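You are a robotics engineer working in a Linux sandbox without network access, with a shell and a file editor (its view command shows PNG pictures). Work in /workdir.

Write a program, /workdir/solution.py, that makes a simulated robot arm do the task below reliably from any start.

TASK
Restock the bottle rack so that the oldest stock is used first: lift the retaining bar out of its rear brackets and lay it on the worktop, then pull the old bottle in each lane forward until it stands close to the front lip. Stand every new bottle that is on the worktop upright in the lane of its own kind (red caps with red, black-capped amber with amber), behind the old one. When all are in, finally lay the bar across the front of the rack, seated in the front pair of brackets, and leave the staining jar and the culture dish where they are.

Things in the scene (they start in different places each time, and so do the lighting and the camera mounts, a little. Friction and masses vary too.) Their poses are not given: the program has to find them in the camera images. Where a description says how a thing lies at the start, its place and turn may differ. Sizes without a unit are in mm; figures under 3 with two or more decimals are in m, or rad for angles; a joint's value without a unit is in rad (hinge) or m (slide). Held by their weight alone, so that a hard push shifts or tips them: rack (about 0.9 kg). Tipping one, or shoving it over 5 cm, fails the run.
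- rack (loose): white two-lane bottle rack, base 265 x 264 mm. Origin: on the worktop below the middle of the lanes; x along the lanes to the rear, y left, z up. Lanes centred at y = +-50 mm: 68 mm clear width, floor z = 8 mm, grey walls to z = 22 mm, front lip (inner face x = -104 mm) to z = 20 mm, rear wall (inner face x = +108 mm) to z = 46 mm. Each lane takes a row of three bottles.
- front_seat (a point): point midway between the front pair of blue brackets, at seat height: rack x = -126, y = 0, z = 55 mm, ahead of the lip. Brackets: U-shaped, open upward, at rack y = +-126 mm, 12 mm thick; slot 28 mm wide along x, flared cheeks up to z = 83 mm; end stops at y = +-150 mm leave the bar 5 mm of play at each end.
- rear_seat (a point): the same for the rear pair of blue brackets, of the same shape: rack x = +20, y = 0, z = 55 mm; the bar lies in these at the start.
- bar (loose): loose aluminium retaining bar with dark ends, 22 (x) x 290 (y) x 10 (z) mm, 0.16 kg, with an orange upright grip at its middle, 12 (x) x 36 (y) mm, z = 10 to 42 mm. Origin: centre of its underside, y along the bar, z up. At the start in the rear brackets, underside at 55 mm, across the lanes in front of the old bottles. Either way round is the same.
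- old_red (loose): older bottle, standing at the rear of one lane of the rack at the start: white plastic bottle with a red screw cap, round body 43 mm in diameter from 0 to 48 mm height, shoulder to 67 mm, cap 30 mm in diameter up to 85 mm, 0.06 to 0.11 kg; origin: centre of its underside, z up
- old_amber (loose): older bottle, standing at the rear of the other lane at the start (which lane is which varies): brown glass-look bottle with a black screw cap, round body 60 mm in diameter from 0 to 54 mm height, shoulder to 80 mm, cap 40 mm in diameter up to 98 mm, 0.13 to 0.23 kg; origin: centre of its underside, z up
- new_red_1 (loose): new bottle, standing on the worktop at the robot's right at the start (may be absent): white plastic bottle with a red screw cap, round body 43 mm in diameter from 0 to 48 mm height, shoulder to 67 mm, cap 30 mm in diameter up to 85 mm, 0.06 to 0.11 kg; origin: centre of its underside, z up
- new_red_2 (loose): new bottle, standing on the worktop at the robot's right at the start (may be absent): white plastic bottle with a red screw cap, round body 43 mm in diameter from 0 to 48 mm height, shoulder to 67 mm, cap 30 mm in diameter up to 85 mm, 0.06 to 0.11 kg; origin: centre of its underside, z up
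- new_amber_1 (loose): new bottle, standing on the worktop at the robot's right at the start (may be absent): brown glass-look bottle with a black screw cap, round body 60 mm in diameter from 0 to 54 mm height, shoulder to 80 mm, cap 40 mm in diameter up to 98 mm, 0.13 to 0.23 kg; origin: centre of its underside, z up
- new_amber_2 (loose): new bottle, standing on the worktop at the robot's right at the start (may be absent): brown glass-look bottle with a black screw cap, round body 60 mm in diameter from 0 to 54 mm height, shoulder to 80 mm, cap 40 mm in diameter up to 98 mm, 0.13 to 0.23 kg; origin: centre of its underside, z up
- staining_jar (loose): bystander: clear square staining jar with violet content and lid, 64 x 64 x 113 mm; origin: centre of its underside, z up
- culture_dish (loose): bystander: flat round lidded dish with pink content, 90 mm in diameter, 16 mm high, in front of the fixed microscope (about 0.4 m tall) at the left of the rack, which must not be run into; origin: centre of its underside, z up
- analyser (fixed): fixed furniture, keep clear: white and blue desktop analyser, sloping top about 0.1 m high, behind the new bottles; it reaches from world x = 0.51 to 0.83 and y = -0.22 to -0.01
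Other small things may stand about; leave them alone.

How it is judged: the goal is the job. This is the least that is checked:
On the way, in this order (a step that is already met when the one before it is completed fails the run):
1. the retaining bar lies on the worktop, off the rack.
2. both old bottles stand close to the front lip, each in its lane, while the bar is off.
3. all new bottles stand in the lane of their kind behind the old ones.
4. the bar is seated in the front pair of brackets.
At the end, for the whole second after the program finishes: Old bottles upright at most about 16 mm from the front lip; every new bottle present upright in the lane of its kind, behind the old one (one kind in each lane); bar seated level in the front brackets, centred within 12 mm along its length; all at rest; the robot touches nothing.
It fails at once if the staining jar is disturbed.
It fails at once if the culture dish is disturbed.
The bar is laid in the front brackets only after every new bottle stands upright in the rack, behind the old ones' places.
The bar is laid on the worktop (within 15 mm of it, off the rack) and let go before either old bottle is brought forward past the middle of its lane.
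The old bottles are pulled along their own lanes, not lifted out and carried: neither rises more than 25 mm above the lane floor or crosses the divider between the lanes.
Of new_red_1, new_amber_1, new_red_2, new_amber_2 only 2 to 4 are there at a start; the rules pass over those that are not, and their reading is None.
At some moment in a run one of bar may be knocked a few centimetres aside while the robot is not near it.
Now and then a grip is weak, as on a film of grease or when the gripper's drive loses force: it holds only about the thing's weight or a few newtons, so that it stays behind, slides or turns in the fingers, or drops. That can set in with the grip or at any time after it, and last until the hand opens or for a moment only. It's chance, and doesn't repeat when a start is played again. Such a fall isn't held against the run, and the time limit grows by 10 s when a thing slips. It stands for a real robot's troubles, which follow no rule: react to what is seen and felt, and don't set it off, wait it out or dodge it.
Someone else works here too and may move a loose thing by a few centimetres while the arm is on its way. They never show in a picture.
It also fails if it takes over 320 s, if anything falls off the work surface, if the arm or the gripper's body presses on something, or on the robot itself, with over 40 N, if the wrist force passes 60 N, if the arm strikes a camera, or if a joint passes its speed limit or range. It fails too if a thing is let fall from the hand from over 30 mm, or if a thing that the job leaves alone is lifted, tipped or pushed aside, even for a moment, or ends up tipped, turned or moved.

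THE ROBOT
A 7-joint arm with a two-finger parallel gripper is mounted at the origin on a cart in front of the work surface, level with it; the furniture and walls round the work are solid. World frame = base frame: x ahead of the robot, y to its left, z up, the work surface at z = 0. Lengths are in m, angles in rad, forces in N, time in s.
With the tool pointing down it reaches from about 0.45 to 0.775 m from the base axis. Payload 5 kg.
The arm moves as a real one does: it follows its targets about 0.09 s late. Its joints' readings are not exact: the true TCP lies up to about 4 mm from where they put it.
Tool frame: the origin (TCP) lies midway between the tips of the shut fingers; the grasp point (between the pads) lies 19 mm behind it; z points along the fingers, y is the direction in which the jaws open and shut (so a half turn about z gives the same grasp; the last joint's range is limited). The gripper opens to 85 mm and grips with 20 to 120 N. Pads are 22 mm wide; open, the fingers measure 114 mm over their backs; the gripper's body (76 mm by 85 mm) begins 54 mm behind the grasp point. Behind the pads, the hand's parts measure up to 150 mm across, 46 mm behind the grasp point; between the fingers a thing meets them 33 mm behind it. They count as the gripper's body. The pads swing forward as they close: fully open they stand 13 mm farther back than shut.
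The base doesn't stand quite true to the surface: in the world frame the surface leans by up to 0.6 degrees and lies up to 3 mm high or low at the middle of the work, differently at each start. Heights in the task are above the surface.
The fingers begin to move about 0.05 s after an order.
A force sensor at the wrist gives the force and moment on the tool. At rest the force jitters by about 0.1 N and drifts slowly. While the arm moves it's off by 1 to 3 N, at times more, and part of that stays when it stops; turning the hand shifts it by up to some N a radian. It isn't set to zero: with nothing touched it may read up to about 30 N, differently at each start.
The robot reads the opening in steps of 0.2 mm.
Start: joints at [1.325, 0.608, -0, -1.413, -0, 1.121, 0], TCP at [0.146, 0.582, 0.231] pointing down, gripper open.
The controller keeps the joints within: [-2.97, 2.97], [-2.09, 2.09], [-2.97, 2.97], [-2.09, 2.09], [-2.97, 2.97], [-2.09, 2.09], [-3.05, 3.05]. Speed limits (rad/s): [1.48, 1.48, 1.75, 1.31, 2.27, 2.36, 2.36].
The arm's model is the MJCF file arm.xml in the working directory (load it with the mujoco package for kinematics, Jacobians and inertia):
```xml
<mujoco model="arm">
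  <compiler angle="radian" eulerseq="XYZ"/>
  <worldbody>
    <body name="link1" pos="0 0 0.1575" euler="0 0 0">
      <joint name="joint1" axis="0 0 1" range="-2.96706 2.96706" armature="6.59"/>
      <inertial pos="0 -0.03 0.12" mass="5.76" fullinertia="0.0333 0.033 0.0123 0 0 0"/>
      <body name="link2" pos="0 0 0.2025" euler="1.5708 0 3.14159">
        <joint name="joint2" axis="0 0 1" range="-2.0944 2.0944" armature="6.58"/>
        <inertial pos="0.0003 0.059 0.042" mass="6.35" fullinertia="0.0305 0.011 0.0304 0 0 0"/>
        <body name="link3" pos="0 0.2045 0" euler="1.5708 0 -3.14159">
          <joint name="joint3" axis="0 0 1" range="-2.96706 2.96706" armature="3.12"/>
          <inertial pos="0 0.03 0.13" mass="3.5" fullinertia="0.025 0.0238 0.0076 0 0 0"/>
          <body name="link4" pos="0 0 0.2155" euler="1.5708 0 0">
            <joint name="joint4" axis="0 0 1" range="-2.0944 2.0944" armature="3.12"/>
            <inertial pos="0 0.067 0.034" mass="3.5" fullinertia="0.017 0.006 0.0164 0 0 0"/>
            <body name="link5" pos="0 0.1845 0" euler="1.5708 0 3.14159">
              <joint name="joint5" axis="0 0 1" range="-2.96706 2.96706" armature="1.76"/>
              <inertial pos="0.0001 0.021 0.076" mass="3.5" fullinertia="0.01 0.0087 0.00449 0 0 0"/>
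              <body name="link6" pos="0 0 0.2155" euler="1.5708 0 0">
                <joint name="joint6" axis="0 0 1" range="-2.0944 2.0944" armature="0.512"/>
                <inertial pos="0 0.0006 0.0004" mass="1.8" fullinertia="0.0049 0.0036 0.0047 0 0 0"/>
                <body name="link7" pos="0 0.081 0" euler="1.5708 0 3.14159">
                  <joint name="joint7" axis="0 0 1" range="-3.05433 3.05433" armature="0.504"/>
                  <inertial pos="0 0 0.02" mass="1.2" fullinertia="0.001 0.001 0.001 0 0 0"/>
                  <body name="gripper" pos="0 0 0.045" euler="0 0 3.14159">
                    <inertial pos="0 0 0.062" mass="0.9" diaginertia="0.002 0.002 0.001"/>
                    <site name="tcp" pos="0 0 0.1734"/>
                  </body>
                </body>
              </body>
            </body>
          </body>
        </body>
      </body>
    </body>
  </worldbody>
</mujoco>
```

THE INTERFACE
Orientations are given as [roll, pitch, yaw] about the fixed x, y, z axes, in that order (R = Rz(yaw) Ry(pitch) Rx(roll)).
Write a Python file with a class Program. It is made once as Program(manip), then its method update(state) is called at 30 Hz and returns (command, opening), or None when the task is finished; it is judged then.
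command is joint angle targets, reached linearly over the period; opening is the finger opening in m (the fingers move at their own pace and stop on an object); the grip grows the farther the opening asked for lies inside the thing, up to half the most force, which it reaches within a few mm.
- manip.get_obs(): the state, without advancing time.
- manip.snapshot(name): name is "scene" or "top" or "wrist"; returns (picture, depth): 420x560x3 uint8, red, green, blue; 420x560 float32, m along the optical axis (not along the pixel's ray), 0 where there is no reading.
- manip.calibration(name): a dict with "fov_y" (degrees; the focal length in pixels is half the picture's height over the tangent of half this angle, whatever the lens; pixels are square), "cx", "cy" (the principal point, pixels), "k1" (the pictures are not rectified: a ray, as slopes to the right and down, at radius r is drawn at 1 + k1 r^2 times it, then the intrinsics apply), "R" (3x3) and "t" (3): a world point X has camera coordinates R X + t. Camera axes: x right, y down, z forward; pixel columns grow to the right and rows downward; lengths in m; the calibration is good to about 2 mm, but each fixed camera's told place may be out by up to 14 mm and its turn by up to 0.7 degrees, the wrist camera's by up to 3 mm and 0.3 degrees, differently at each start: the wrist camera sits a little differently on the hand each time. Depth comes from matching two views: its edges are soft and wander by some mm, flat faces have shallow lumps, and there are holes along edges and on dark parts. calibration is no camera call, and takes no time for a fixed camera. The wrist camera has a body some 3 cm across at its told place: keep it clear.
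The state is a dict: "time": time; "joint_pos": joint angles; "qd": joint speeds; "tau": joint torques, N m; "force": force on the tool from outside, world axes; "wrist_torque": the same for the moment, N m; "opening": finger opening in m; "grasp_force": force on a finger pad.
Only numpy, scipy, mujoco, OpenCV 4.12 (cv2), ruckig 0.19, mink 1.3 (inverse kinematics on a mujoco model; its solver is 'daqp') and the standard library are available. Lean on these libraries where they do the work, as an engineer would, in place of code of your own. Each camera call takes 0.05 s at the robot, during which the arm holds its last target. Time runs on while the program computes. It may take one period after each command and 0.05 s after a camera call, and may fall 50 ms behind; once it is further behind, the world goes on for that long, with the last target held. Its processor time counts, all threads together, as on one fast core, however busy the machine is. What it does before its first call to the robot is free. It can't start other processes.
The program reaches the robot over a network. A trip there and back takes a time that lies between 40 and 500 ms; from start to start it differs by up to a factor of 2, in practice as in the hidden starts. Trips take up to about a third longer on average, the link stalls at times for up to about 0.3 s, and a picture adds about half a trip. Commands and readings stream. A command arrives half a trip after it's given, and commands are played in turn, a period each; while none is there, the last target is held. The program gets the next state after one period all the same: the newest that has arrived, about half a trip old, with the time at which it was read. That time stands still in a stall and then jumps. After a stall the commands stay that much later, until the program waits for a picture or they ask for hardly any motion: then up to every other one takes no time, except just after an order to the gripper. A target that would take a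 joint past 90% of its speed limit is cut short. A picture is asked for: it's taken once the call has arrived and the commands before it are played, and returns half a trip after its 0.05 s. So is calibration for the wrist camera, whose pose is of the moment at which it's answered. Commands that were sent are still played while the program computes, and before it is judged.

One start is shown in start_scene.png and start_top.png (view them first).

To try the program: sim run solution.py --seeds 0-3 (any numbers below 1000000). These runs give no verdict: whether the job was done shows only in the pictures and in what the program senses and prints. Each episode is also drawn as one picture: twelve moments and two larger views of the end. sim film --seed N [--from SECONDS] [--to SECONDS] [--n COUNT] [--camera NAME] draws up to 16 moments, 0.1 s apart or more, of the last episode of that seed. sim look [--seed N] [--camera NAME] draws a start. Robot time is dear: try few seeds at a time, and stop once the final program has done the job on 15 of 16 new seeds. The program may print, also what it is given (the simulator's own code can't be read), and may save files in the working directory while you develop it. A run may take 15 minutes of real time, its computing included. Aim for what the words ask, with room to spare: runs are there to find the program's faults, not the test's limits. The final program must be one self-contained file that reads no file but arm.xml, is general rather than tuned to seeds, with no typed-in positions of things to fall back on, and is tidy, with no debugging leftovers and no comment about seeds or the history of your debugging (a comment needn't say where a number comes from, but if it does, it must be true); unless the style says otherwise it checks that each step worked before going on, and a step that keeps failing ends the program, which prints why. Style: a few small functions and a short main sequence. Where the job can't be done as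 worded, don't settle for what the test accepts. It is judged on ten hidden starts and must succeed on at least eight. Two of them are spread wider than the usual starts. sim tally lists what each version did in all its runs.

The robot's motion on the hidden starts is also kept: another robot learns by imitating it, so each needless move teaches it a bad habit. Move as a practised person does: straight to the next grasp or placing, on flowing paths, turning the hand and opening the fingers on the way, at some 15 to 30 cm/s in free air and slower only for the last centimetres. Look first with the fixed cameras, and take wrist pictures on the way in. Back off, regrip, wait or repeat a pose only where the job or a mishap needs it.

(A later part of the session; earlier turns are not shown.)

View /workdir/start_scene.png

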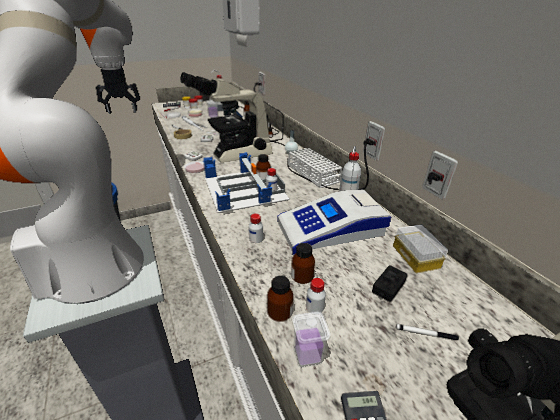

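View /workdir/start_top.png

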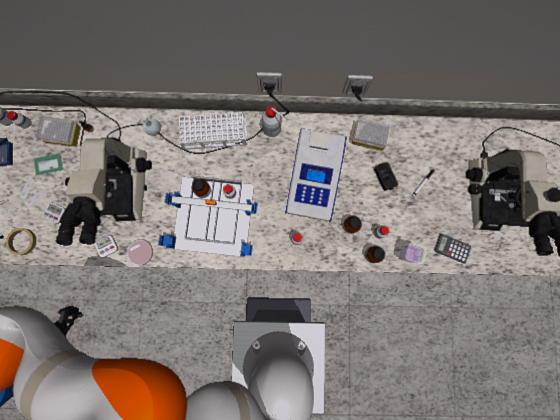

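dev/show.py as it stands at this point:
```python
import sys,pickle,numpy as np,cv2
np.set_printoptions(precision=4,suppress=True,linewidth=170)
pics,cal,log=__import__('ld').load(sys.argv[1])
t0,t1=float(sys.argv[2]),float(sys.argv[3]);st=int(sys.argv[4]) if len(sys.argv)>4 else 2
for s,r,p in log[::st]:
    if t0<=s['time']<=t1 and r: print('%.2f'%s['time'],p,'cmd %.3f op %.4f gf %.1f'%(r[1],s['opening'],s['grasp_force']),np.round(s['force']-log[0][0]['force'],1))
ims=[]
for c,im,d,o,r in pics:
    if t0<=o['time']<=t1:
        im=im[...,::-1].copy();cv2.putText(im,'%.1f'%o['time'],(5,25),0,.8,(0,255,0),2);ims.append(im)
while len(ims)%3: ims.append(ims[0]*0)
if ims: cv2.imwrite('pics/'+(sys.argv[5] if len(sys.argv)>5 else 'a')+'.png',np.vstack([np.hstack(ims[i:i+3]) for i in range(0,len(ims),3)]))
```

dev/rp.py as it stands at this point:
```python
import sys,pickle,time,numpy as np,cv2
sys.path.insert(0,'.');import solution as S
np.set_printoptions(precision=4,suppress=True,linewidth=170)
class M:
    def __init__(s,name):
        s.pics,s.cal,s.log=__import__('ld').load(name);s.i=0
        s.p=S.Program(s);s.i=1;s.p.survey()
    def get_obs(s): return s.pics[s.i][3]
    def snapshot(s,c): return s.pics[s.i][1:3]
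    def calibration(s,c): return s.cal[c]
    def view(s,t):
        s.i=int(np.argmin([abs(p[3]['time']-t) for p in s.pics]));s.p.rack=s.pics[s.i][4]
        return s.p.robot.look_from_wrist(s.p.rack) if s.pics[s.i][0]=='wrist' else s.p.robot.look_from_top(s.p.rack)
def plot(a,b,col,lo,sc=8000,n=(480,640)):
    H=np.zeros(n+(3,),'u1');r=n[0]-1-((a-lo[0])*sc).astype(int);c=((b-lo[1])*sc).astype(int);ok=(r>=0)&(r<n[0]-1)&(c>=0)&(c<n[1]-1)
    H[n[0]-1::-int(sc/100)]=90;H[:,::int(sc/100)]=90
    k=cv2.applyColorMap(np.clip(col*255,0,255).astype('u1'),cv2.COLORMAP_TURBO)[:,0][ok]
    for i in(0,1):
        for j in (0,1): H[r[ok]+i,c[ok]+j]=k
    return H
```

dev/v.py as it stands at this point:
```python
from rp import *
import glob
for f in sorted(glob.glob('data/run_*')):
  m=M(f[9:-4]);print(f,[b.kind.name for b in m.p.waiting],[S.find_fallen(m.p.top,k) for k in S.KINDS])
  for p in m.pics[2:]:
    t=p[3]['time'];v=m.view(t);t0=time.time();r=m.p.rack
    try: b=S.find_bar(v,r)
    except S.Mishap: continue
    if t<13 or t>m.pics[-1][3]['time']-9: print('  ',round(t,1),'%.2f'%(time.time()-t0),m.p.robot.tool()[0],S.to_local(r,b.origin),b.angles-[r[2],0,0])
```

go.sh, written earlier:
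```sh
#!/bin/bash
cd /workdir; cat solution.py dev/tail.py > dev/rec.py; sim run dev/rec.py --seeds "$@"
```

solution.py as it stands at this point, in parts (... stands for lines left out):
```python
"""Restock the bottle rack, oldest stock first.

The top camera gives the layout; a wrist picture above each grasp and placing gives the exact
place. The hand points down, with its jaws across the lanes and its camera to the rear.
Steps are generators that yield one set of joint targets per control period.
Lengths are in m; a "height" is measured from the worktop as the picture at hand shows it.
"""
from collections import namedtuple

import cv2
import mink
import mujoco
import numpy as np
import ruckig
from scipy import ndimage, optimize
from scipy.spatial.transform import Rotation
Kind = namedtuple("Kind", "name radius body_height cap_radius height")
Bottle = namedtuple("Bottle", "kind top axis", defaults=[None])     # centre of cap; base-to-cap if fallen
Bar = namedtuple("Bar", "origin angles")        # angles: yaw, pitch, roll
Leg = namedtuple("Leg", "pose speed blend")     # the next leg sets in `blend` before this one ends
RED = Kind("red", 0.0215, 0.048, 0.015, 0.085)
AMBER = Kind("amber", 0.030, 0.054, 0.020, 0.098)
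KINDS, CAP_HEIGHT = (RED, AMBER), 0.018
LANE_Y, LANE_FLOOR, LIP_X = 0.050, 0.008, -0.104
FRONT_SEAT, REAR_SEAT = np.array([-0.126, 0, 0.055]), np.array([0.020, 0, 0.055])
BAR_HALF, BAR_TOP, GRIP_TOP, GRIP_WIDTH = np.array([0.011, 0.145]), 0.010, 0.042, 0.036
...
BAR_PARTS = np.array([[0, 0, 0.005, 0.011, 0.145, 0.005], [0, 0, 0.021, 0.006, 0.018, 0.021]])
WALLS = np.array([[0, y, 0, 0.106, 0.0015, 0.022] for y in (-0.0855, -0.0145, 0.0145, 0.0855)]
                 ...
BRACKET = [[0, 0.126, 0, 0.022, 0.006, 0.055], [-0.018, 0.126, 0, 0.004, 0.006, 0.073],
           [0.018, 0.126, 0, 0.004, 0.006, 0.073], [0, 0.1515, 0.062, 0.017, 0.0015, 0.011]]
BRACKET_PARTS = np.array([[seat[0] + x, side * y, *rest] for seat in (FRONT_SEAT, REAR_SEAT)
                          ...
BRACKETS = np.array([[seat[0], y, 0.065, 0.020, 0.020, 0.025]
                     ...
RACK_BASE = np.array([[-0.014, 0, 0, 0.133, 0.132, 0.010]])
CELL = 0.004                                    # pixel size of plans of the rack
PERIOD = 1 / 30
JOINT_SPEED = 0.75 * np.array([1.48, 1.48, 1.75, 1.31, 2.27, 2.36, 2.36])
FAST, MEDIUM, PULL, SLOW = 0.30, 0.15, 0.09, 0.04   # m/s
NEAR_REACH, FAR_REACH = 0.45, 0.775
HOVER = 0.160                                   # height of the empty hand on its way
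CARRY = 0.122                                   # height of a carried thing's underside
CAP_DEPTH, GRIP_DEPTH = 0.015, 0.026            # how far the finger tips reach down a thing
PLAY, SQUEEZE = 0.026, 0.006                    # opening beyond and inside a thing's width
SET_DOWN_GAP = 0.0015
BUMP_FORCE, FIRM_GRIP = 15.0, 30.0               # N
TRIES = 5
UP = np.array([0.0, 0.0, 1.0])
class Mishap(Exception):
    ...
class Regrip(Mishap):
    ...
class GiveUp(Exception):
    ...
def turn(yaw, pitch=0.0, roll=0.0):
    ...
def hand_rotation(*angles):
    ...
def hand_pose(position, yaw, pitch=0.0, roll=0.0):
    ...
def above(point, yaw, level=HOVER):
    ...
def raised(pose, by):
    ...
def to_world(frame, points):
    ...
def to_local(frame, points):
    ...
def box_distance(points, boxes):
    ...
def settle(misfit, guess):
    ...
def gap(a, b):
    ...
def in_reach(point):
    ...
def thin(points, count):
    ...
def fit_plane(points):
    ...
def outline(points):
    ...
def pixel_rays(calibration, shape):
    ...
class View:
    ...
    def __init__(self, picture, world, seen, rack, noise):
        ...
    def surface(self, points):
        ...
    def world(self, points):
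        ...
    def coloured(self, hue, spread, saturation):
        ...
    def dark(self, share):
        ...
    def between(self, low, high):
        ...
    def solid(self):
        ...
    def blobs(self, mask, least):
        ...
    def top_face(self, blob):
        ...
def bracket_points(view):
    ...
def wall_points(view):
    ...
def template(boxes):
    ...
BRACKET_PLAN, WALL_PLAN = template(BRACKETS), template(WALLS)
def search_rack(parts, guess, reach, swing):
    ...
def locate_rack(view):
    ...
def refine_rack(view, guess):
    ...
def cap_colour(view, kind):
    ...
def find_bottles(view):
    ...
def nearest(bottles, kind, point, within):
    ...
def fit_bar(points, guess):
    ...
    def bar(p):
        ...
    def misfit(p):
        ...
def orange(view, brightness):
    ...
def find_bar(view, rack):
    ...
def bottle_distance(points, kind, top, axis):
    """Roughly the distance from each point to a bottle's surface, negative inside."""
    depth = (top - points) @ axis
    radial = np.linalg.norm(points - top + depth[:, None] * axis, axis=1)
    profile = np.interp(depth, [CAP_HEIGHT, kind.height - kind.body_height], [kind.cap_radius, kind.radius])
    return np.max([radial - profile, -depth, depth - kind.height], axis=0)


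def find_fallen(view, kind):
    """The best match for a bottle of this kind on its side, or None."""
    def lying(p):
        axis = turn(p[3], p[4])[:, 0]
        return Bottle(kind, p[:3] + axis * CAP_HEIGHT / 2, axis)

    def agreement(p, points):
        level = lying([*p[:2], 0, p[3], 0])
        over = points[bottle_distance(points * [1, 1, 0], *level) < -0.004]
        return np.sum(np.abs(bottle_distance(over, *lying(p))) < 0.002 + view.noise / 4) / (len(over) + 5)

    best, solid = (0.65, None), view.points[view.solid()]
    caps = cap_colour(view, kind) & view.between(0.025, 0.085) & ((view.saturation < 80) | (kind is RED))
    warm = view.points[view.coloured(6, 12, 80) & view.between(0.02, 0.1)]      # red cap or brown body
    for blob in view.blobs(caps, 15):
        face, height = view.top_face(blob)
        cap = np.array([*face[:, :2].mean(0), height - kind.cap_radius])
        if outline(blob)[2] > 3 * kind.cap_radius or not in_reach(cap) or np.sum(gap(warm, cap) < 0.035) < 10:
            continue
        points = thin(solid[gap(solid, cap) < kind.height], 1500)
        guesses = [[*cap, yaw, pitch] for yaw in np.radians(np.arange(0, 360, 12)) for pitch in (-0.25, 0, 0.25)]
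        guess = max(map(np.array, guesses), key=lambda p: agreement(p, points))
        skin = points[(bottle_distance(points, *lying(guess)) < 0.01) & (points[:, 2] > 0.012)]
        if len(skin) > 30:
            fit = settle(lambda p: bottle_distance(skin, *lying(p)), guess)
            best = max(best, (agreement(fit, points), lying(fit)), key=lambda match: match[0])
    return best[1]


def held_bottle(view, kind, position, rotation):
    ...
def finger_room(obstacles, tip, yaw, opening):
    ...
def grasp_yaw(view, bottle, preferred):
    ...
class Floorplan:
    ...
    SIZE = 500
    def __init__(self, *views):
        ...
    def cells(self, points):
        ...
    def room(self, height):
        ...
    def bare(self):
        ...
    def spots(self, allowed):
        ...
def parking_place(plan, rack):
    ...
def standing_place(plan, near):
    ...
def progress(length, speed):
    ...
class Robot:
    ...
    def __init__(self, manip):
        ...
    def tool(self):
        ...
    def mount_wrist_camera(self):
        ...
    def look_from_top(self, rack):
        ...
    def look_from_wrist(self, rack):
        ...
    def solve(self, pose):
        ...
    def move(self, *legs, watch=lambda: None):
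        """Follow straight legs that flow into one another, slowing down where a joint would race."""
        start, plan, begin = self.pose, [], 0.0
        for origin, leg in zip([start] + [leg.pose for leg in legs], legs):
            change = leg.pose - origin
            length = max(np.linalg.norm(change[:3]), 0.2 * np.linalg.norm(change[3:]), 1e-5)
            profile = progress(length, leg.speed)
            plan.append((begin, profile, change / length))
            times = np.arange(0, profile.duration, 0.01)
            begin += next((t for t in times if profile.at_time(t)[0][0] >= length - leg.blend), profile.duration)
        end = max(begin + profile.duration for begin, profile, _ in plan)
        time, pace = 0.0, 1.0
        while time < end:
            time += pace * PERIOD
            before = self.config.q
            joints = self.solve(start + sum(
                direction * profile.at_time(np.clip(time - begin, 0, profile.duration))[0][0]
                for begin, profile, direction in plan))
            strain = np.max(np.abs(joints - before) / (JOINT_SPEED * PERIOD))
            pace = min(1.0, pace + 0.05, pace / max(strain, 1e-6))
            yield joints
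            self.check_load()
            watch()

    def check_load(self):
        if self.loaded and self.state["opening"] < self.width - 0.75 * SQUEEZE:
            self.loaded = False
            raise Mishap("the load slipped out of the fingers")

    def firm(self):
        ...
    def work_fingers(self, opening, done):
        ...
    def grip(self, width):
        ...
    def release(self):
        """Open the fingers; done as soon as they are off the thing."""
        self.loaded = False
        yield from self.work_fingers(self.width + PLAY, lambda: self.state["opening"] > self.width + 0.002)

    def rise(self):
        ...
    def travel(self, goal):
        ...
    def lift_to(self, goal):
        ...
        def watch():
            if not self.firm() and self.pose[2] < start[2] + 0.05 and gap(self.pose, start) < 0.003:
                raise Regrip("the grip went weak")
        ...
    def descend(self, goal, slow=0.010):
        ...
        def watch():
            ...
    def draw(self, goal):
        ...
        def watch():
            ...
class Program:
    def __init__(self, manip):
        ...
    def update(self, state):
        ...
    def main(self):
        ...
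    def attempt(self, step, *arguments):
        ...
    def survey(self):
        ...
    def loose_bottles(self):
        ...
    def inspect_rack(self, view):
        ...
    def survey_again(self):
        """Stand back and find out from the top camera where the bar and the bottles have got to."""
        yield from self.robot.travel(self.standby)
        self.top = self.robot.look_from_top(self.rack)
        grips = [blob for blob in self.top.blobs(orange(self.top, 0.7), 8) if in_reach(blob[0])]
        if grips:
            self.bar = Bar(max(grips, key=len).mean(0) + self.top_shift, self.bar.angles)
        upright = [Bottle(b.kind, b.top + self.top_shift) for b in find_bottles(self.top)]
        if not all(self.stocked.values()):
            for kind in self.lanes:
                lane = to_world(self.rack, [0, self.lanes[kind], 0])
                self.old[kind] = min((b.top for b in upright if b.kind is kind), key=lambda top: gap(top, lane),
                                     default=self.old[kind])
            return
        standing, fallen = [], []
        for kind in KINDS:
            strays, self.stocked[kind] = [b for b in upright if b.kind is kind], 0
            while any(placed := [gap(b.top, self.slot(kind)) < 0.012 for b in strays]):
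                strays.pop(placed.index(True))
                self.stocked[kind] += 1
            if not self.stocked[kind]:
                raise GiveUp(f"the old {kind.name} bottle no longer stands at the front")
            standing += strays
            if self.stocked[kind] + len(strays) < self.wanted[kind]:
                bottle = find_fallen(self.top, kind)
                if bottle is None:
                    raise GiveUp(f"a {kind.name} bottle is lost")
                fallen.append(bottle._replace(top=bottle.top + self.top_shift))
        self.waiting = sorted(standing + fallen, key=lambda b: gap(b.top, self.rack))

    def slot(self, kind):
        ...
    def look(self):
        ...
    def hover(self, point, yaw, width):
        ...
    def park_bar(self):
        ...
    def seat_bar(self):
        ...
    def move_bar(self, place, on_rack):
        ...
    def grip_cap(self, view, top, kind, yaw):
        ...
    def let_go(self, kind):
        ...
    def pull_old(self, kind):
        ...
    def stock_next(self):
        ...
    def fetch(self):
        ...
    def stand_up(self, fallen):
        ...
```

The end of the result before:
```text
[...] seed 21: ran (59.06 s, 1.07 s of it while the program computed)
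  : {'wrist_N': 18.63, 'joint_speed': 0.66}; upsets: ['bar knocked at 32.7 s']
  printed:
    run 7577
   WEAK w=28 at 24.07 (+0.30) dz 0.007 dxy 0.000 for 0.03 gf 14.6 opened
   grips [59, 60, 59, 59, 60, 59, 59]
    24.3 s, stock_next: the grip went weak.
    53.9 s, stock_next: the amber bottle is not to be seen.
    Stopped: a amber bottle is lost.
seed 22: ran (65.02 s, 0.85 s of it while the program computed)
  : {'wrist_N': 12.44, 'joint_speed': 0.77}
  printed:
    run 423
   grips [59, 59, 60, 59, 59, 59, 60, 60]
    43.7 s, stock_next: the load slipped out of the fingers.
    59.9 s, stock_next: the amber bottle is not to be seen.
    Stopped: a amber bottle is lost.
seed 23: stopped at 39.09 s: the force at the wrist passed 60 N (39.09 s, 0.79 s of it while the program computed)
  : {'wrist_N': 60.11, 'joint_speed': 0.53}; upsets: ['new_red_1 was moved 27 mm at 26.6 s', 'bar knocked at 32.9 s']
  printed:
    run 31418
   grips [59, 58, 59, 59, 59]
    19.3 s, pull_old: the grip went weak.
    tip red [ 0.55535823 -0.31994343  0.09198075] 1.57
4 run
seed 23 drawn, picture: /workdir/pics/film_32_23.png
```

```bash
cd /workdir; grep -n tip dev/out.txt; python dev/show.py 14418 38 60 9999 a;python dev/show.py 423 40 66 9999 b; python dev/show.py 31418 37.5 40 3 c
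```

View /workdir/pics/a.png

View /workdir/pics/b.png

```text
27:    tip red [ 0.55535823 -0.31994343  0.09198075] 1.57
37.59 [ 0.524  -0.3437  0.16    0.      0.      0.    ] cmd 0.000 op 0.0264 gf 60.0 [-0.9 -1.4 -0.6]
37.69 [ 0.5316 -0.3488  0.16    0.      0.      0.    ] cmd 0.000 op 0.0264 gf 60.0 [-1.1 -1.5 -0.7]
37.81 [ 0.5425 -0.3562  0.16    0.      0.      0.    ] cmd 0.000 op 0.0264 gf 60.0 [-1.5 -1.1 -0. ]
37.90 [ 0.5516 -0.3624  0.16    0.      0.      0.    ] cmd 0.000 op 0.0264 gf 60.0 [-2.7 -1.4 -1.1]
37.99 [ 0.5551 -0.3648  0.16    0.      0.      0.    ] cmd 0.000 op 0.0264 gf 60.0 [-0.1 -1.1 -1.1]
38.07 [ 0.5553 -0.3649  0.16    0.      0.      0.    ] cmd 0.000 op 0.0264 gf 60.0 [-0.2 -0.9 -1.2]
38.17 [ 0.5553 -0.3649  0.1576  0.      0.      0.    ] cmd 0.000 op 0.0264 gf 60.0 [ 0.4 -2.1 -0.1]
38.28 [ 0.5553 -0.3649  0.1479  0.      0.      0.    ] cmd 0.000 op 0.0264 gf 60.0 [-0.1 -2.2 -0.9]
38.40 [ 0.5553 -0.3649  0.1302  0.      0.      0.    ] cmd 0.000 op 0.0264 gf 60.0 [-1.1 -1.8 -0.1]
38.50 [ 0.5553 -0.3649  0.1095  0.      0.      0.    ] cmd 0.000 op 0.0264 gf 60.0 [-1.6 -2.1  1.6]
38.60 [ 0.5553 -0.3649  0.0919  0.      0.      0.    ] cmd 0.000 op 0.0264 gf 60.0 [-0.7 -3.8  1.3]
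38.69 [ 0.5553 -0.3649  0.0823  0.      0.      0.    ] cmd 0.000 op 0.0264 gf 60.0 [-1. -3. -1.]
38.77 [ 0.5553 -0.3649  0.08    0.      0.      0.    ] cmd 0.000 op 0.0264 gf 60.0 [ 0.3 -2.7 -1.8]
38.90 [ 0.5553 -0.3646  0.08    0.      0.      0.    ] cmd 0.000 op 0.0264 gf 60.0 [-0.1 -2.1 -1. ]
39.00 [ 0.5553 -0.3602  0.08    0.      0.      0.    ] cmd 0.000 op 0.0264 gf 66.7 [-5.2  1.1 54.8]
```

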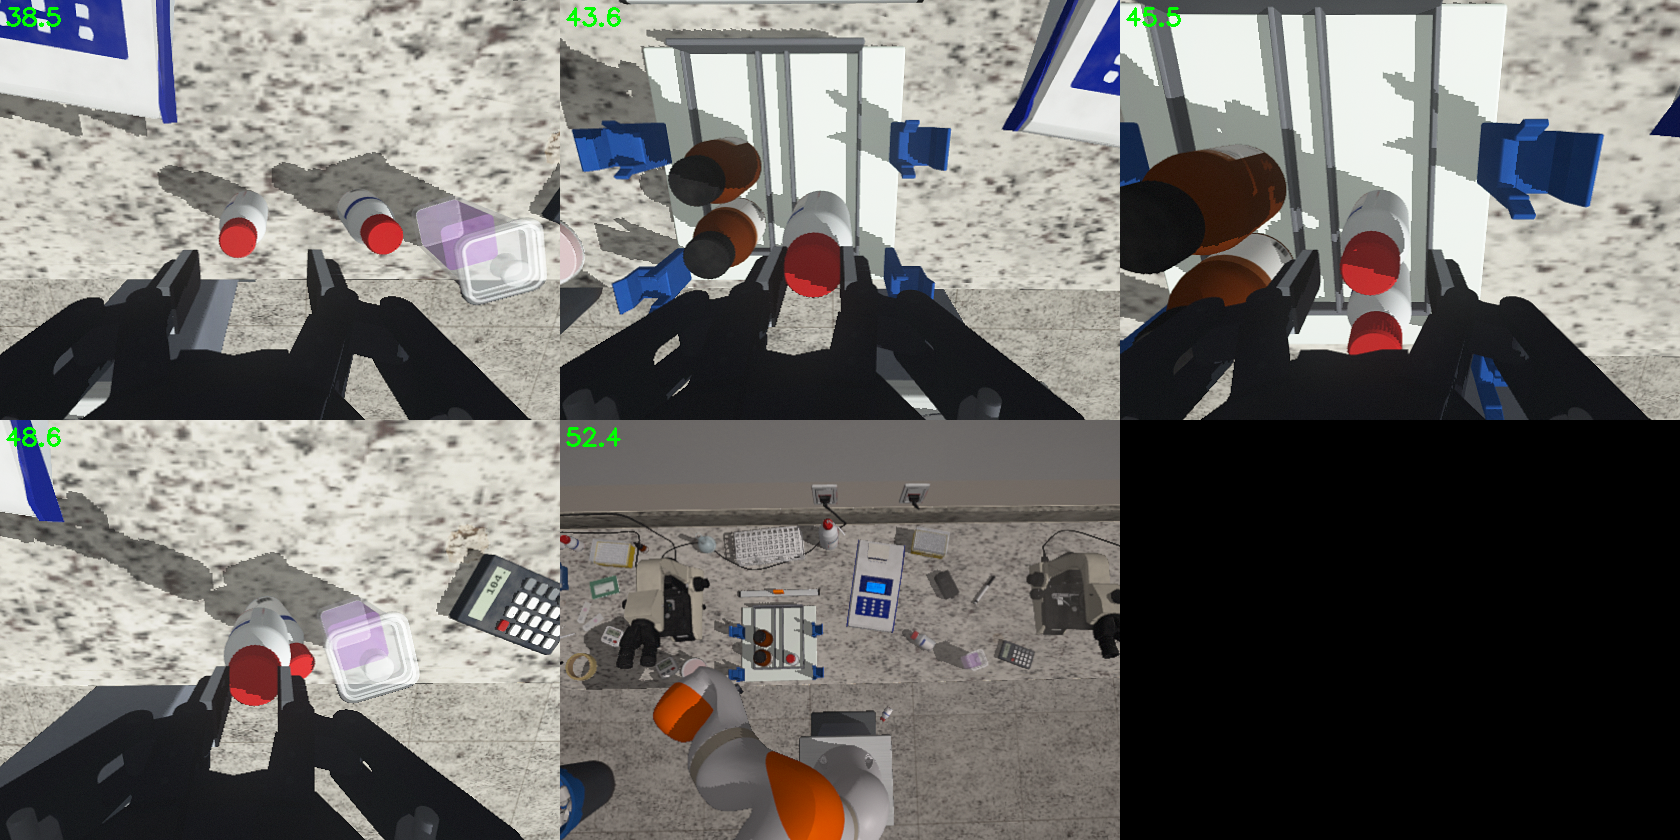

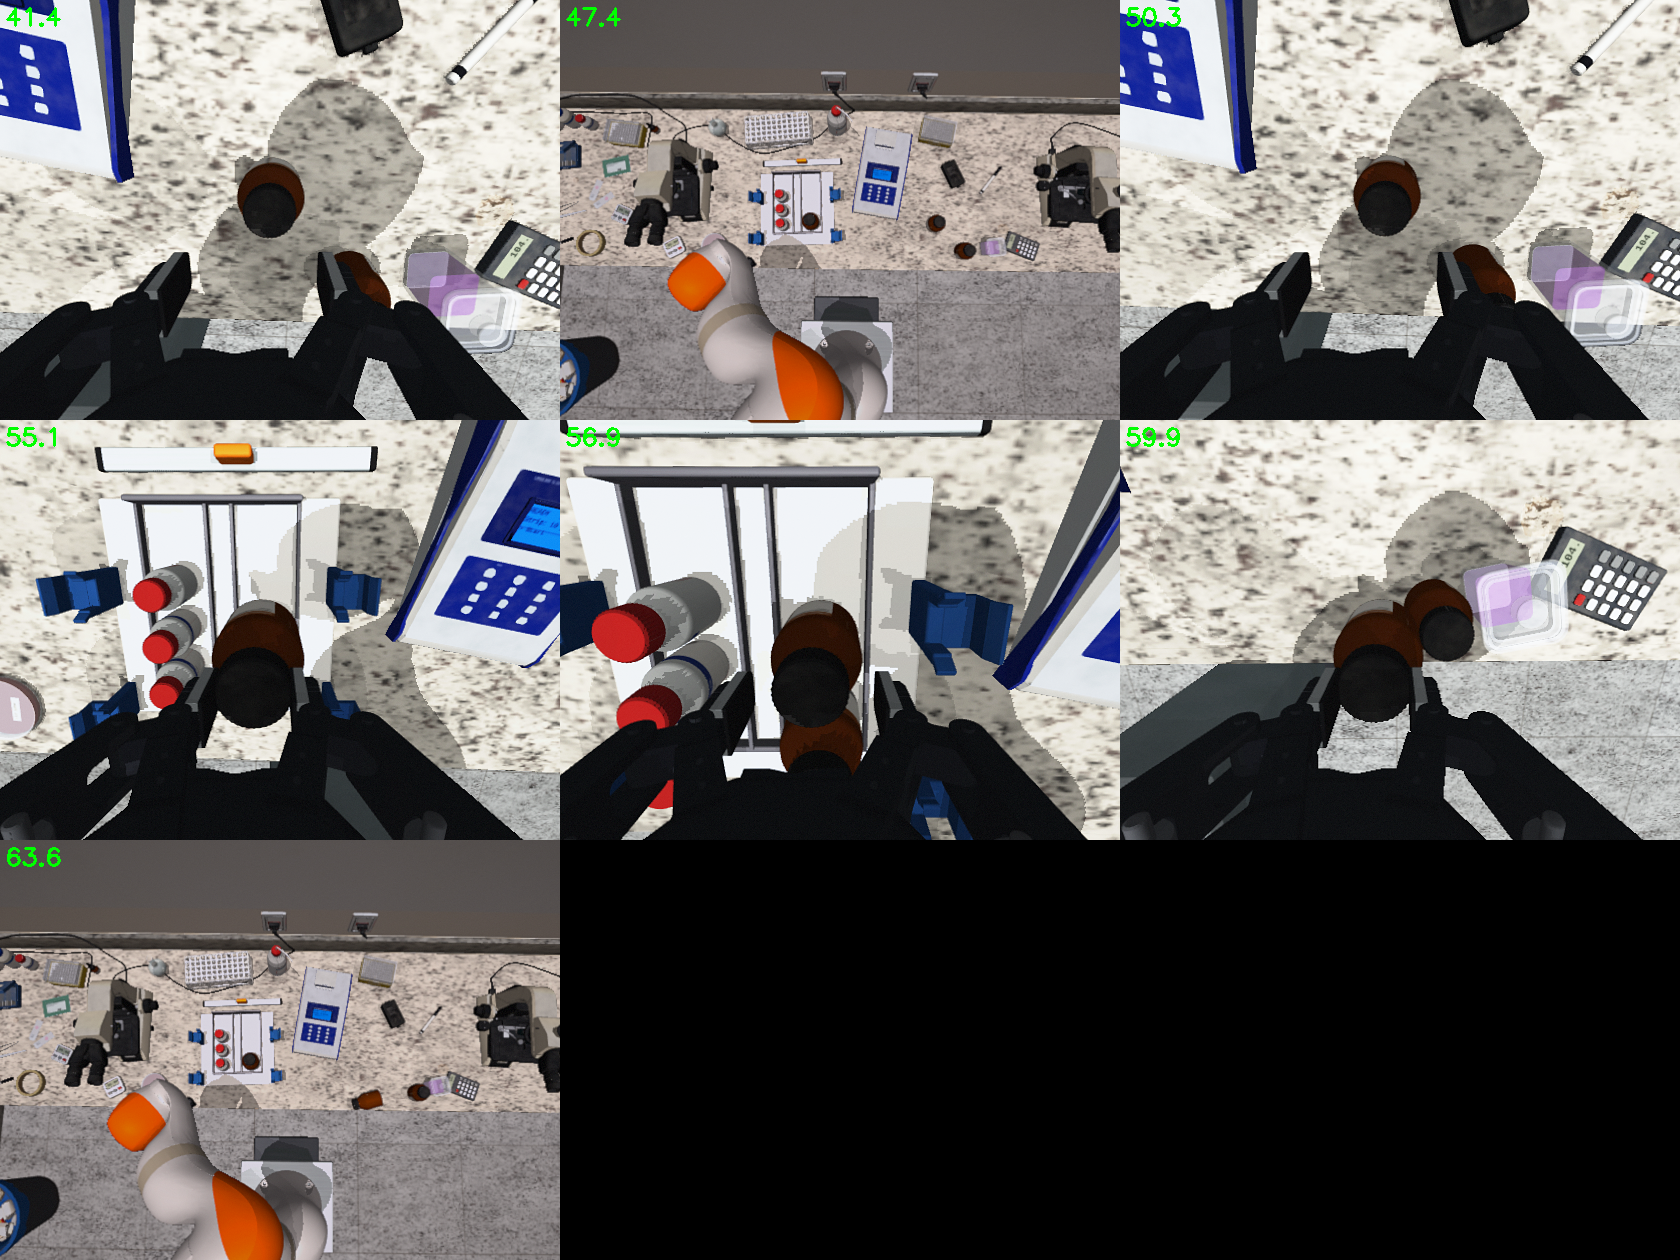

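```bash
cd /workdir; python dev/show.py 423 42.9 43.8 1 c; python dev/show.py 7577 50 60 9999 a; cat > dev/v.py <<'E'
from rp import *
import re
src=open('solution.py').read().replace("            continue\n        points = thin(solid","            print('skip',cap,outline(blob),np.sum(gap(warm, cap) < 0.035)) if in_reach(cap) else 0;continue\n        points = thin(solid").replace("            best = max(best, (agree","            print(cap,len(blob),agreement(guess,points),fit,agreement(fit,points))\n            best = max(best, (agree")
G={};exec(src,G)
for n,t in ((423,63.6),(7577,58)):
    m=M(n);v=m.view(t);t=time.time();print(G['find_fallen'](v,G['AMBER']),time.time()-t,v.light)
    u=m.pics[m.i][1][150:290,180:460]
    h=cv2.applyColorMap(np.clip((v.height[150:290,180:460])/.12*255,0,255).astype('u1'),cv2.COLORMAP_TURBO)
    cv2.imwrite(f'pics/{"b" if n==423 else "a"}.png',cv2.resize(np.vstack([u[...,::-1],h]),None,fx=4,fy=4,interpolation=0))
E
python dev/v.py
```

View /workdir/pics/b.png

View /workdir/pics/a.png

```text
42.92 [ 0.5022 -0.313   0.084   0.0522  0.      0.    ] cmd 0.034 op 0.0371 gf 59.1 [-1.4  2.2 11.5]
42.96 [ 0.5022 -0.313   0.0853  0.0522  0.      0.    ] cmd 0.034 op 0.0371 gf 59.1 [-1.2  2.2 11.4]
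42.99 [ 0.5022 -0.313   0.0866  0.0522  0.      0.    ] cmd 0.034 op 0.0371 gf 59.1 [-1.1  2.1 11.3]
43.02 [ 0.5022 -0.313   0.0879  0.0522  0.      0.    ] cmd 0.034 op 0.0371 gf 59.1 [-1.1  2.1 10.9]
43.06 [ 0.5022 -0.313   0.0893  0.0522  0.      0.    ] cmd 0.034 op 0.0371 gf 59.2 [-0.8  1.5  6.5]
43.08 [ 0.5022 -0.313   0.0906  0.0522  0.      0.    ] cmd 0.034 op 0.0371 gf 59.6 [-0.4  0.6  1.9]
43.12 [ 0.5022 -0.313   0.0919  0.0522  0.      0.    ] cmd 0.034 op 0.0371 gf 59.9 [-0.3  0.9 -2.9]
43.14 [ 0.5022 -0.313   0.0933  0.0522  0.      0.    ] cmd 0.034 op 0.0371 gf 60.0 [-0.4  0.9 -3.3]
43.17 [ 0.5022 -0.313   0.0945  0.0522  0.      0.    ] cmd 0.034 op 0.0371 gf 60.0 [-0.1  0.7 -2.2]
43.22 [ 0.5022 -0.313   0.0954  0.0522  0.      0.    ] cmd 0.034 op 0.0371 gf 60.0 [ 0.1  0.5 -2.2]
43.25 [ 0.5022 -0.313   0.0962  0.0522  0.      0.    ] cmd 0.034 op 0.0371 gf 60.0 [-0.5 -0.2 -2.4]
43.28 [ 0.5022 -0.313   0.0972  0.0522  0.      0.    ] cmd 0.034 op 0.0371 gf 60.0 [-0.9  0.5 -1.9]
43.32 [ 0.5022 -0.313   0.0988  0.0522  0.      0.    ] cmd 0.034 op 0.0371 gf 60.0 [-0.1  0.7 -2.2]
43.35 [ 0.5022 -0.313   0.1014  0.0522  0.      0.    ] cmd 0.034 op 0.0371 gf 60.0 [-0.5  0.7 -1.8]
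43.38 [ 0.5022 -0.313   0.1049  0.0522  0.      0.    ] cmd 0.034 op 0.0371 gf 60.0 [-0.5  0.7 -0.8]
43.41 [ 0.5022 -0.313   0.1095  0.0522  0.      0.    ] cmd 0.034 op 0.0371 gf 60.0 [-0.7  0.5 -1.2]
43.46 [ 0.5022 -0.313   0.115   0.0522  0.      0.    ] cmd 0.034 op 0.0371 gf 60.0 [-0.3  0.5 -1.4]
43.49 [ 0.5022 -0.313   0.1215  0.0522  0.      0.    ] cmd 0.034 op 0.0371 gf 60.0 [ 0.5  0.5 -1.7]
43.51 [ 0.5022 -0.313   0.1289  0.0522  0.      0.    ] cmd 0.034 op 0.0371 gf 60.0 [ 0.3  0.6 -2. ]
43.55 [ 0.5022 -0.313   0.1368  0.0522  0.      0.    ] cmd 0.034 op 0.0371 gf 60.0 [ 0.   1.  -2.8]
43.58 [ 0.5022 -0.313   0.1451  0.0522  0.      0.    ] cmd 0.034 op 0.0371 gf 60.0 [-0.4  0.7 -3. ]
43.62 [ 0.5022 -0.313   0.1535  0.0522  0.      0.    ] cmd 0.034 op 0.0371 gf 60.0 [-0.4  0.8 -4. ]
43.65 [ 0.5022 -0.313   0.1618  0.0522  0.      0.    ] cmd 0.034 op 0.0365 gf 37.7 [1.2 0.1 1.1]
43.68 [ 0.5022 -0.313   0.1618  0.0522  0.      0.    ] cmd 0.066 op 0.0342 gf 0.0 [ 0.6 -0.7 -0.7]
43.73 [ 0.5022 -0.313   0.1618  0.0522  0.      0.    ] cmd 0.066 op 0.0341 gf 0.0 [-0.6 -0.3 -0.6]
43.74 [ 0.5022 -0.313   0.1618  0.0522  0.      0.    ] cmd 0.066 op 0.0341 gf 0.0 [ 0.1 -0.   0.4]
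43.77 [ 0.5022 -0.313   0.1618  0.0522  0.      0.    ] cmd 0.066 op 0.0341 gf 0.0 [-1.   0.  -0.2]
skip [ 0.6706 -0.3805  0.0118] (array([ 0.6719, -0.38  ]), 0.057763826102018356, 0.09472690522670746) 0
skip [0.6689 0.1879 0.0137] (array([0.6683, 0.1845]), 0.007856215350329876, 0.1687803417444229) 0
[0.5755 0.2215 0.0553] 39 0.5447154471544715 [ 0.5767  0.2243  0.0506  3.523  -0.198 ] 0.5267489711934157
skip [0.5021 0.2147 0.0505] (array([0.5015, 0.2184]), 0.025247912853956223, 0.08129023760557175) 95
skip [0.5043 0.5427 0.0259] (array([0.5002, 0.5439]), 0.026709046214818954, 0.07662040740251541) 0
[ 0.3451 -0.239   0.0252] 47 0.7484076433121019 [ 0.345  -0.2432  0.0306  4.9893  0.0398] 0.33658536585365856
skip [ 0.0816 -0.0144  0.0491] (array([ 0.0743, -0.0152]), 0.08387250453233719, 0.21644365787506104) 0
None 0.13991475105285645 188.0
skip [ 0.6899 -0.3634  0.0092] (array([ 0.6893, -0.3629]), 0.05910191312432289, 0.08988894522190094) 0
skip [0.6296 0.2794 0.0132] (array([0.6331, 0.2813]), 0.014190281741321087, 0.1411709487438202) 0
skip [0.5909 0.5264 0.0578] (array([0.5911, 0.527 ]), 0.004692459013313055, 0.05299243703484535) 0
skip [0.5199 0.5611 0.0396] (array([0.5177, 0.5586]), 0.03127693012356758, 0.08828095346689224) 0
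skip [0.4765 0.3635 0.0554] (array([0.488 , 0.3679]), 0.06664649397134781, 0.11569242924451828) 50
[ 0.5155 -0.4562  0.0232] 50 0.6631944444444444 [ 0.5053 -0.4567  0.0317  4.1844 -0.4714] 0.34545454545454546
[0.4356 0.2538 0.0278] 16 0.5261627906976745 [0.4213 0.2634 0.0334 1.8073 0.1437] 0.44281524926686217
skip [0.0806 0.075  0.0533] (array([0.0809, 0.0847]), 0.03383663296699524, 0.1184876561164856) 0
skip [ 0.073  -0.0586  0.0452] (array([ 0.0745, -0.06  ]), 0.007924686186015606, 0.023312529549002647) 0
None 0.2278428077697754 163.0
```

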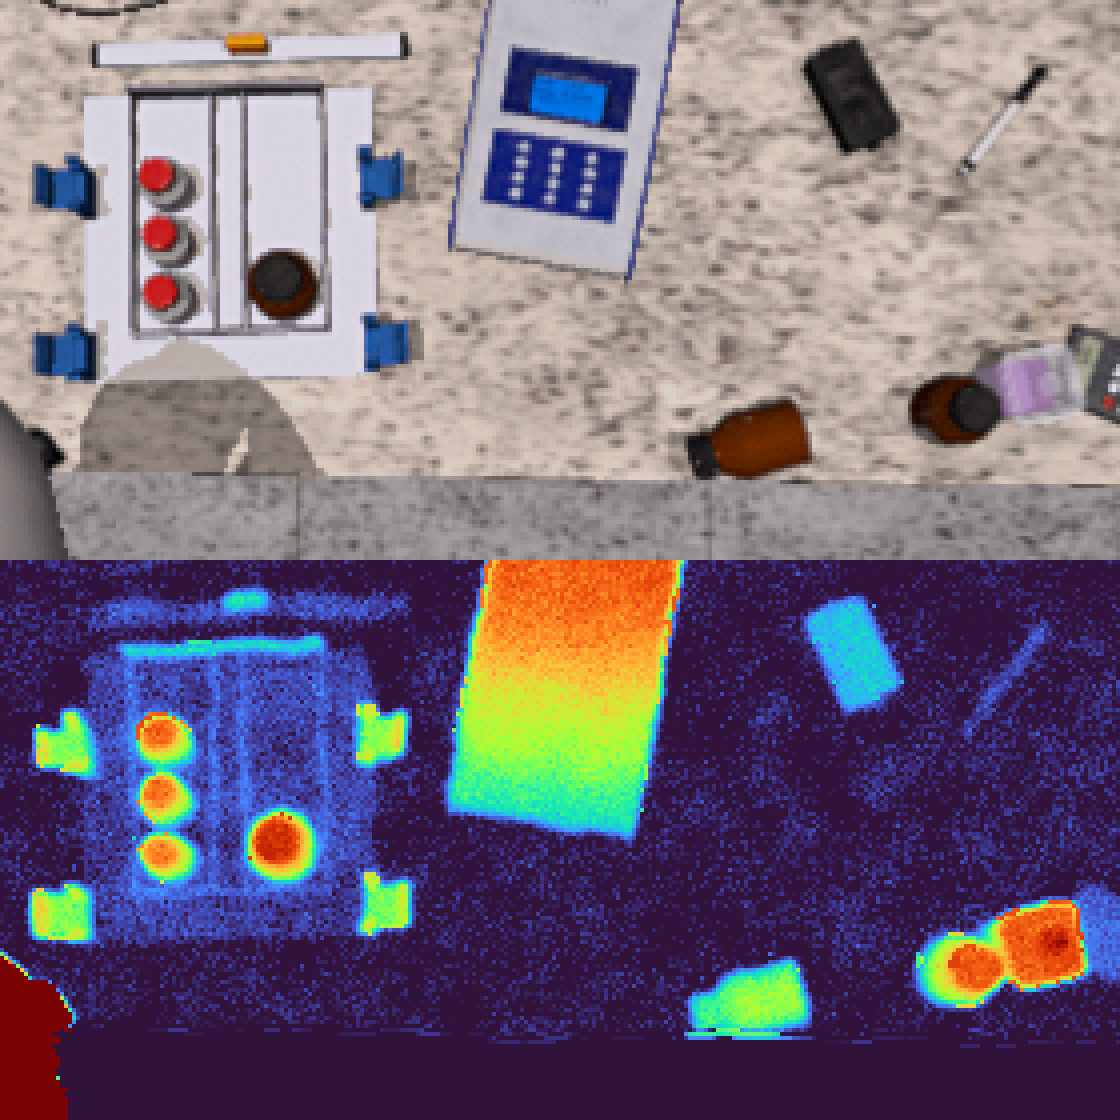

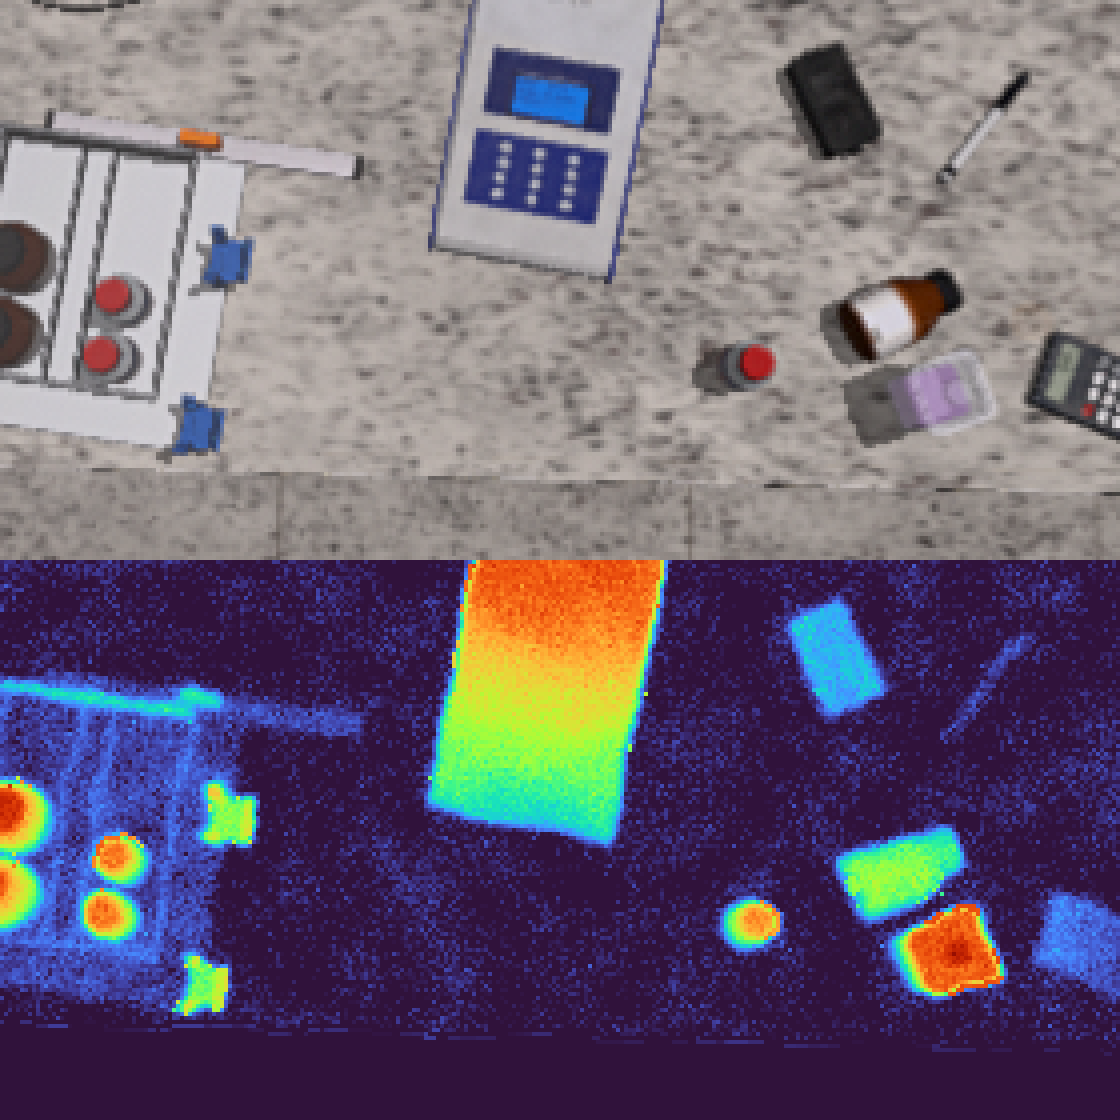

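```bash
cd /workdir; python - <<'E'
s=open('solution.py').read()
def rep(a,b):
    global s
    assert s.count(a)==1,a
    s=s.replace(a,b)
rep("""        level = lying([*p[:2], 0, p[3], 0])
        over = points[bottle_distance(points * [1, 1, 0], *level) < -0.004]
        return np.sum(np.abs(bottle_distance(over, *lying(p))) < 0.002 + view.noise / 4) / (len(over) + 5)
""","""        over = points[bottle_distance(points * [1, 1, 0], *lying([*p[:2], 0, p[3], 0])) < -0.004]
        return np.sum(np.abs(bottle_distance(upper_side(p, over), *lying(p))) < 0.002 + view.noise / 4) / (len(over) + 5)
""")
rep("""    def agreement(p, points):""","""    def upper_side(p, points):
        return points[(points - p[:3]) @ turn(p[3], p[4])[:, 2] > 0]

    def agreement(p, points):""")
rep("skin = points[(bottle_distance(points, *lying(guess)) < 0.01) & (points[:, 2] > 0.012)]","skin = upper_side(guess, points[bottle_distance(points, *lying(guess)) < 0.01])")
rep("""            self.check_load()
            watch()
""","""            watch()
            self.check_load()
""")
rep(" and self.pose[2] < start[2] + 0.05 and gap"," and gap")
rep("""            self.loaded = False
            yield from self.move(Leg(raised(start, min(self.pose[2] - start[2], 0.016)), FAST, 0))
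""","""            with suppress(Mishap):
                yield from self.move(Leg(raised(start, min(self.pose[2] - start[2], 0.018)), FAST, 0))
""")
rep("from collections import namedtuple\n","from collections import namedtuple\nfrom contextlib import suppress\n")
rep('f"a {kind.name} bottle is lost"','f"one {kind.name} bottle is lost"')
open('solution.py','w').write(s)
E
python dev/v.py | grep -v skip
cat > dev/drop.py <<'E'

_B2 = Program
class Program(_B2):
    done=False;n=0
    def update(s,st):
        r=_B2.update(s,st);R=s.robot
        if r is None: return r
        if not s.done and R.loaded and s.waiting and all(s.stocked.values()) and abs(R.width-.036)>.001:
            rng=np.random.default_rng(int(abs(s.rec.cal['top']['t'][0])*1e6))
            y=to_local(s.rack,R.pose[:3])[1];lim=rng.uniform(-.27,-.02)
            if R.pose[2]>.18 and y>lim: s.done=True;s.n=10;print('DROP',st['time'],R.pose)
        if s.n>0: s.n-=1;return r[0],R.width+.002
        return r
E
X=dev/drop.py dev/go.sh 24-29
```

```text
[0.5755 0.2215 0.0553] 39 0.19008264462809918 [0.5722 0.2356 0.0624 6.1451 0.0489] 0.2885572139303483
[ 0.3451 -0.239   0.0252] 47 0.7383720930232558 [ 0.3456 -0.2422  0.0302  1.8718 -0.0312] 0.8272727272727273
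Bottle(kind=Kind(name='amber', radius=0.03, body_height=0.054, cap_radius=0.02, height=0.098), top=array([ 0.343 , -0.2336,  0.0305]), axis=array([-0.2963,  0.9546,  0.0312])) 0.15189671516418457 188.0
[ 0.5155 -0.4562  0.0232] 50 0.5443037974683544 [ 0.513  -0.4582  0.0265  5.1158  0.0228] 0.8987341772151899
[0.4356 0.2538 0.0278] 16 0.08196721311475409 [0.4173 0.2769 0.0398 3.1529 0.1367] 0.10101010101010101
Bottle(kind=Kind(name='amber', radius=0.03, body_height=0.054, cap_radius=0.02, height=0.098), top=array([ 0.5165, -0.4665,  0.0263]), axis=array([ 0.3924, -0.9195, -0.0228])) 0.22492313385009766 163.0
seed 24: ran (33.98 s, 1.01 s of it while the program computed)
  : {'wrist_N': 12.09, 'joint_speed': 0.77}; upsets: ['new_red_1 was moved 35 mm at 25.5 s']
  printed:
    run 30944
   WEAK w=28 at 27.75 (+1.31) dz 0.123 dxy 0.036 for 0.00 gf 0.0 lost
   grips [59, 60, 59]
    DROP 27.4333 [ 0.43983179 -0.05991534  0.18174976  0.00890697  0.          0.        ]
    28.1 s, stock_next: the load slipped out of the fingers.
    Stopped: there is no room to stand the fallen bottle up.
seed 25: stopped at 34.08 s: the force at the wrist passed 60 N (34.08 s, 1.0 s of it while the program computed)
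  : {'wrist_N': 76.72, 'joint_speed': 0.77}
  printed:
    run 24251
   WEAK w=38 at 26.07 (+1.23) dz 0.120 dxy 0.023 for 0.04 gf 0.1 lost
   grips [59, 59, 59]
    DROP 25.775 [ 0.45023468  0.02297047  0.18594651 -0.03457866  0.          0.        ]
    26.4 s, stock_next: the load slipped out of the fingers.
seed 26: stopped at 43.88 s: the force at the wrist passed 60 N (43.88 s, 0.96 s of it while the program computed)
  : {'wrist_N': 63.18, 'joint_speed': 0.88}; upsets: ['bar knocked at 15.1 s']
  printed:
    run 12240
   WEAK w=28 at 26.43 (+2.06) dz 0.122 dxy 0.265 for 0.00 gf 0.0 lost
   grips [59, 59, 60, 58]
    DROP 26.0583 [ 0.50336925  0.19854098  0.192      -0.02080356  0.          0.        ]
    26.8 s, stock_next: the load slipped out of the fingers.
    35.9 s, stock_next: the load slipped out of the fingers.
seed 27: stopped at 31.62 s: the force at the wrist passed 60 N (31.62 s, 0.76 s of it while the program computed)
  : {'wrist_N': 75.22, 'joint_speed': 0.77}; upsets: ['new_red_1 was moved 32 mm at 22.3 s']
  printed:
    run 29676
   WEAK w=28 at 25.62 (+1.64) dz 0.122 dxy 0.137 for 0.00 gf 0.0 lost
   grips [59, 59, 60]
    DROP 25.3167 [ 0.44274633  0.03821745  0.192      -0.04595687  0.          0.        ]
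    26.0 s, stock_next: the load slipped out of the fingers.
seed 28: ran (33.37 s, 0.77 s of it while the program computed)
  : {'wrist_N': 10.18, 'joint_speed': 0.76}
  printed:
    run 8504
   WEAK w=28 at 26.84 (+1.52) dz 0.121 dxy 0.107 for 0.00 gf 0.0 lost
   grips [59, 59, 60]
    DROP 26.5 [ 0.45590853  0.03723396  0.19199796 -0.13518402  0.          0.        ]
    27.2 s, stock_next: the load slipped out of the fingers.
    Stopped: there is no room to stand the fallen bottle up.
seed 29: stopped at 37.13 s: the arm or the gripper's body pressed on something with over 40 N (gripper body on old_amber_c1) (37.13 s, 0.82 s of it while the program computed)
  : {'wrist_N': 44.15, 'joint_speed': 0.7}
  printed:
    run 3786
   WEAK w=28 at 27.79 (+2.68) dz 0.118 dxy 0.457 for 0.03 gf 0.3 lost
   grips [59, 59, 60]
    DROP 27.5167 [ 0.50141157  0.21107781  0.192      -0.06215604  0.          0.        ]
    28.2 s, stock_next: the load slipped out of the fingers.
6 run
seed 29 drawn, picture: /workdir/pics/film_38_29.png
```

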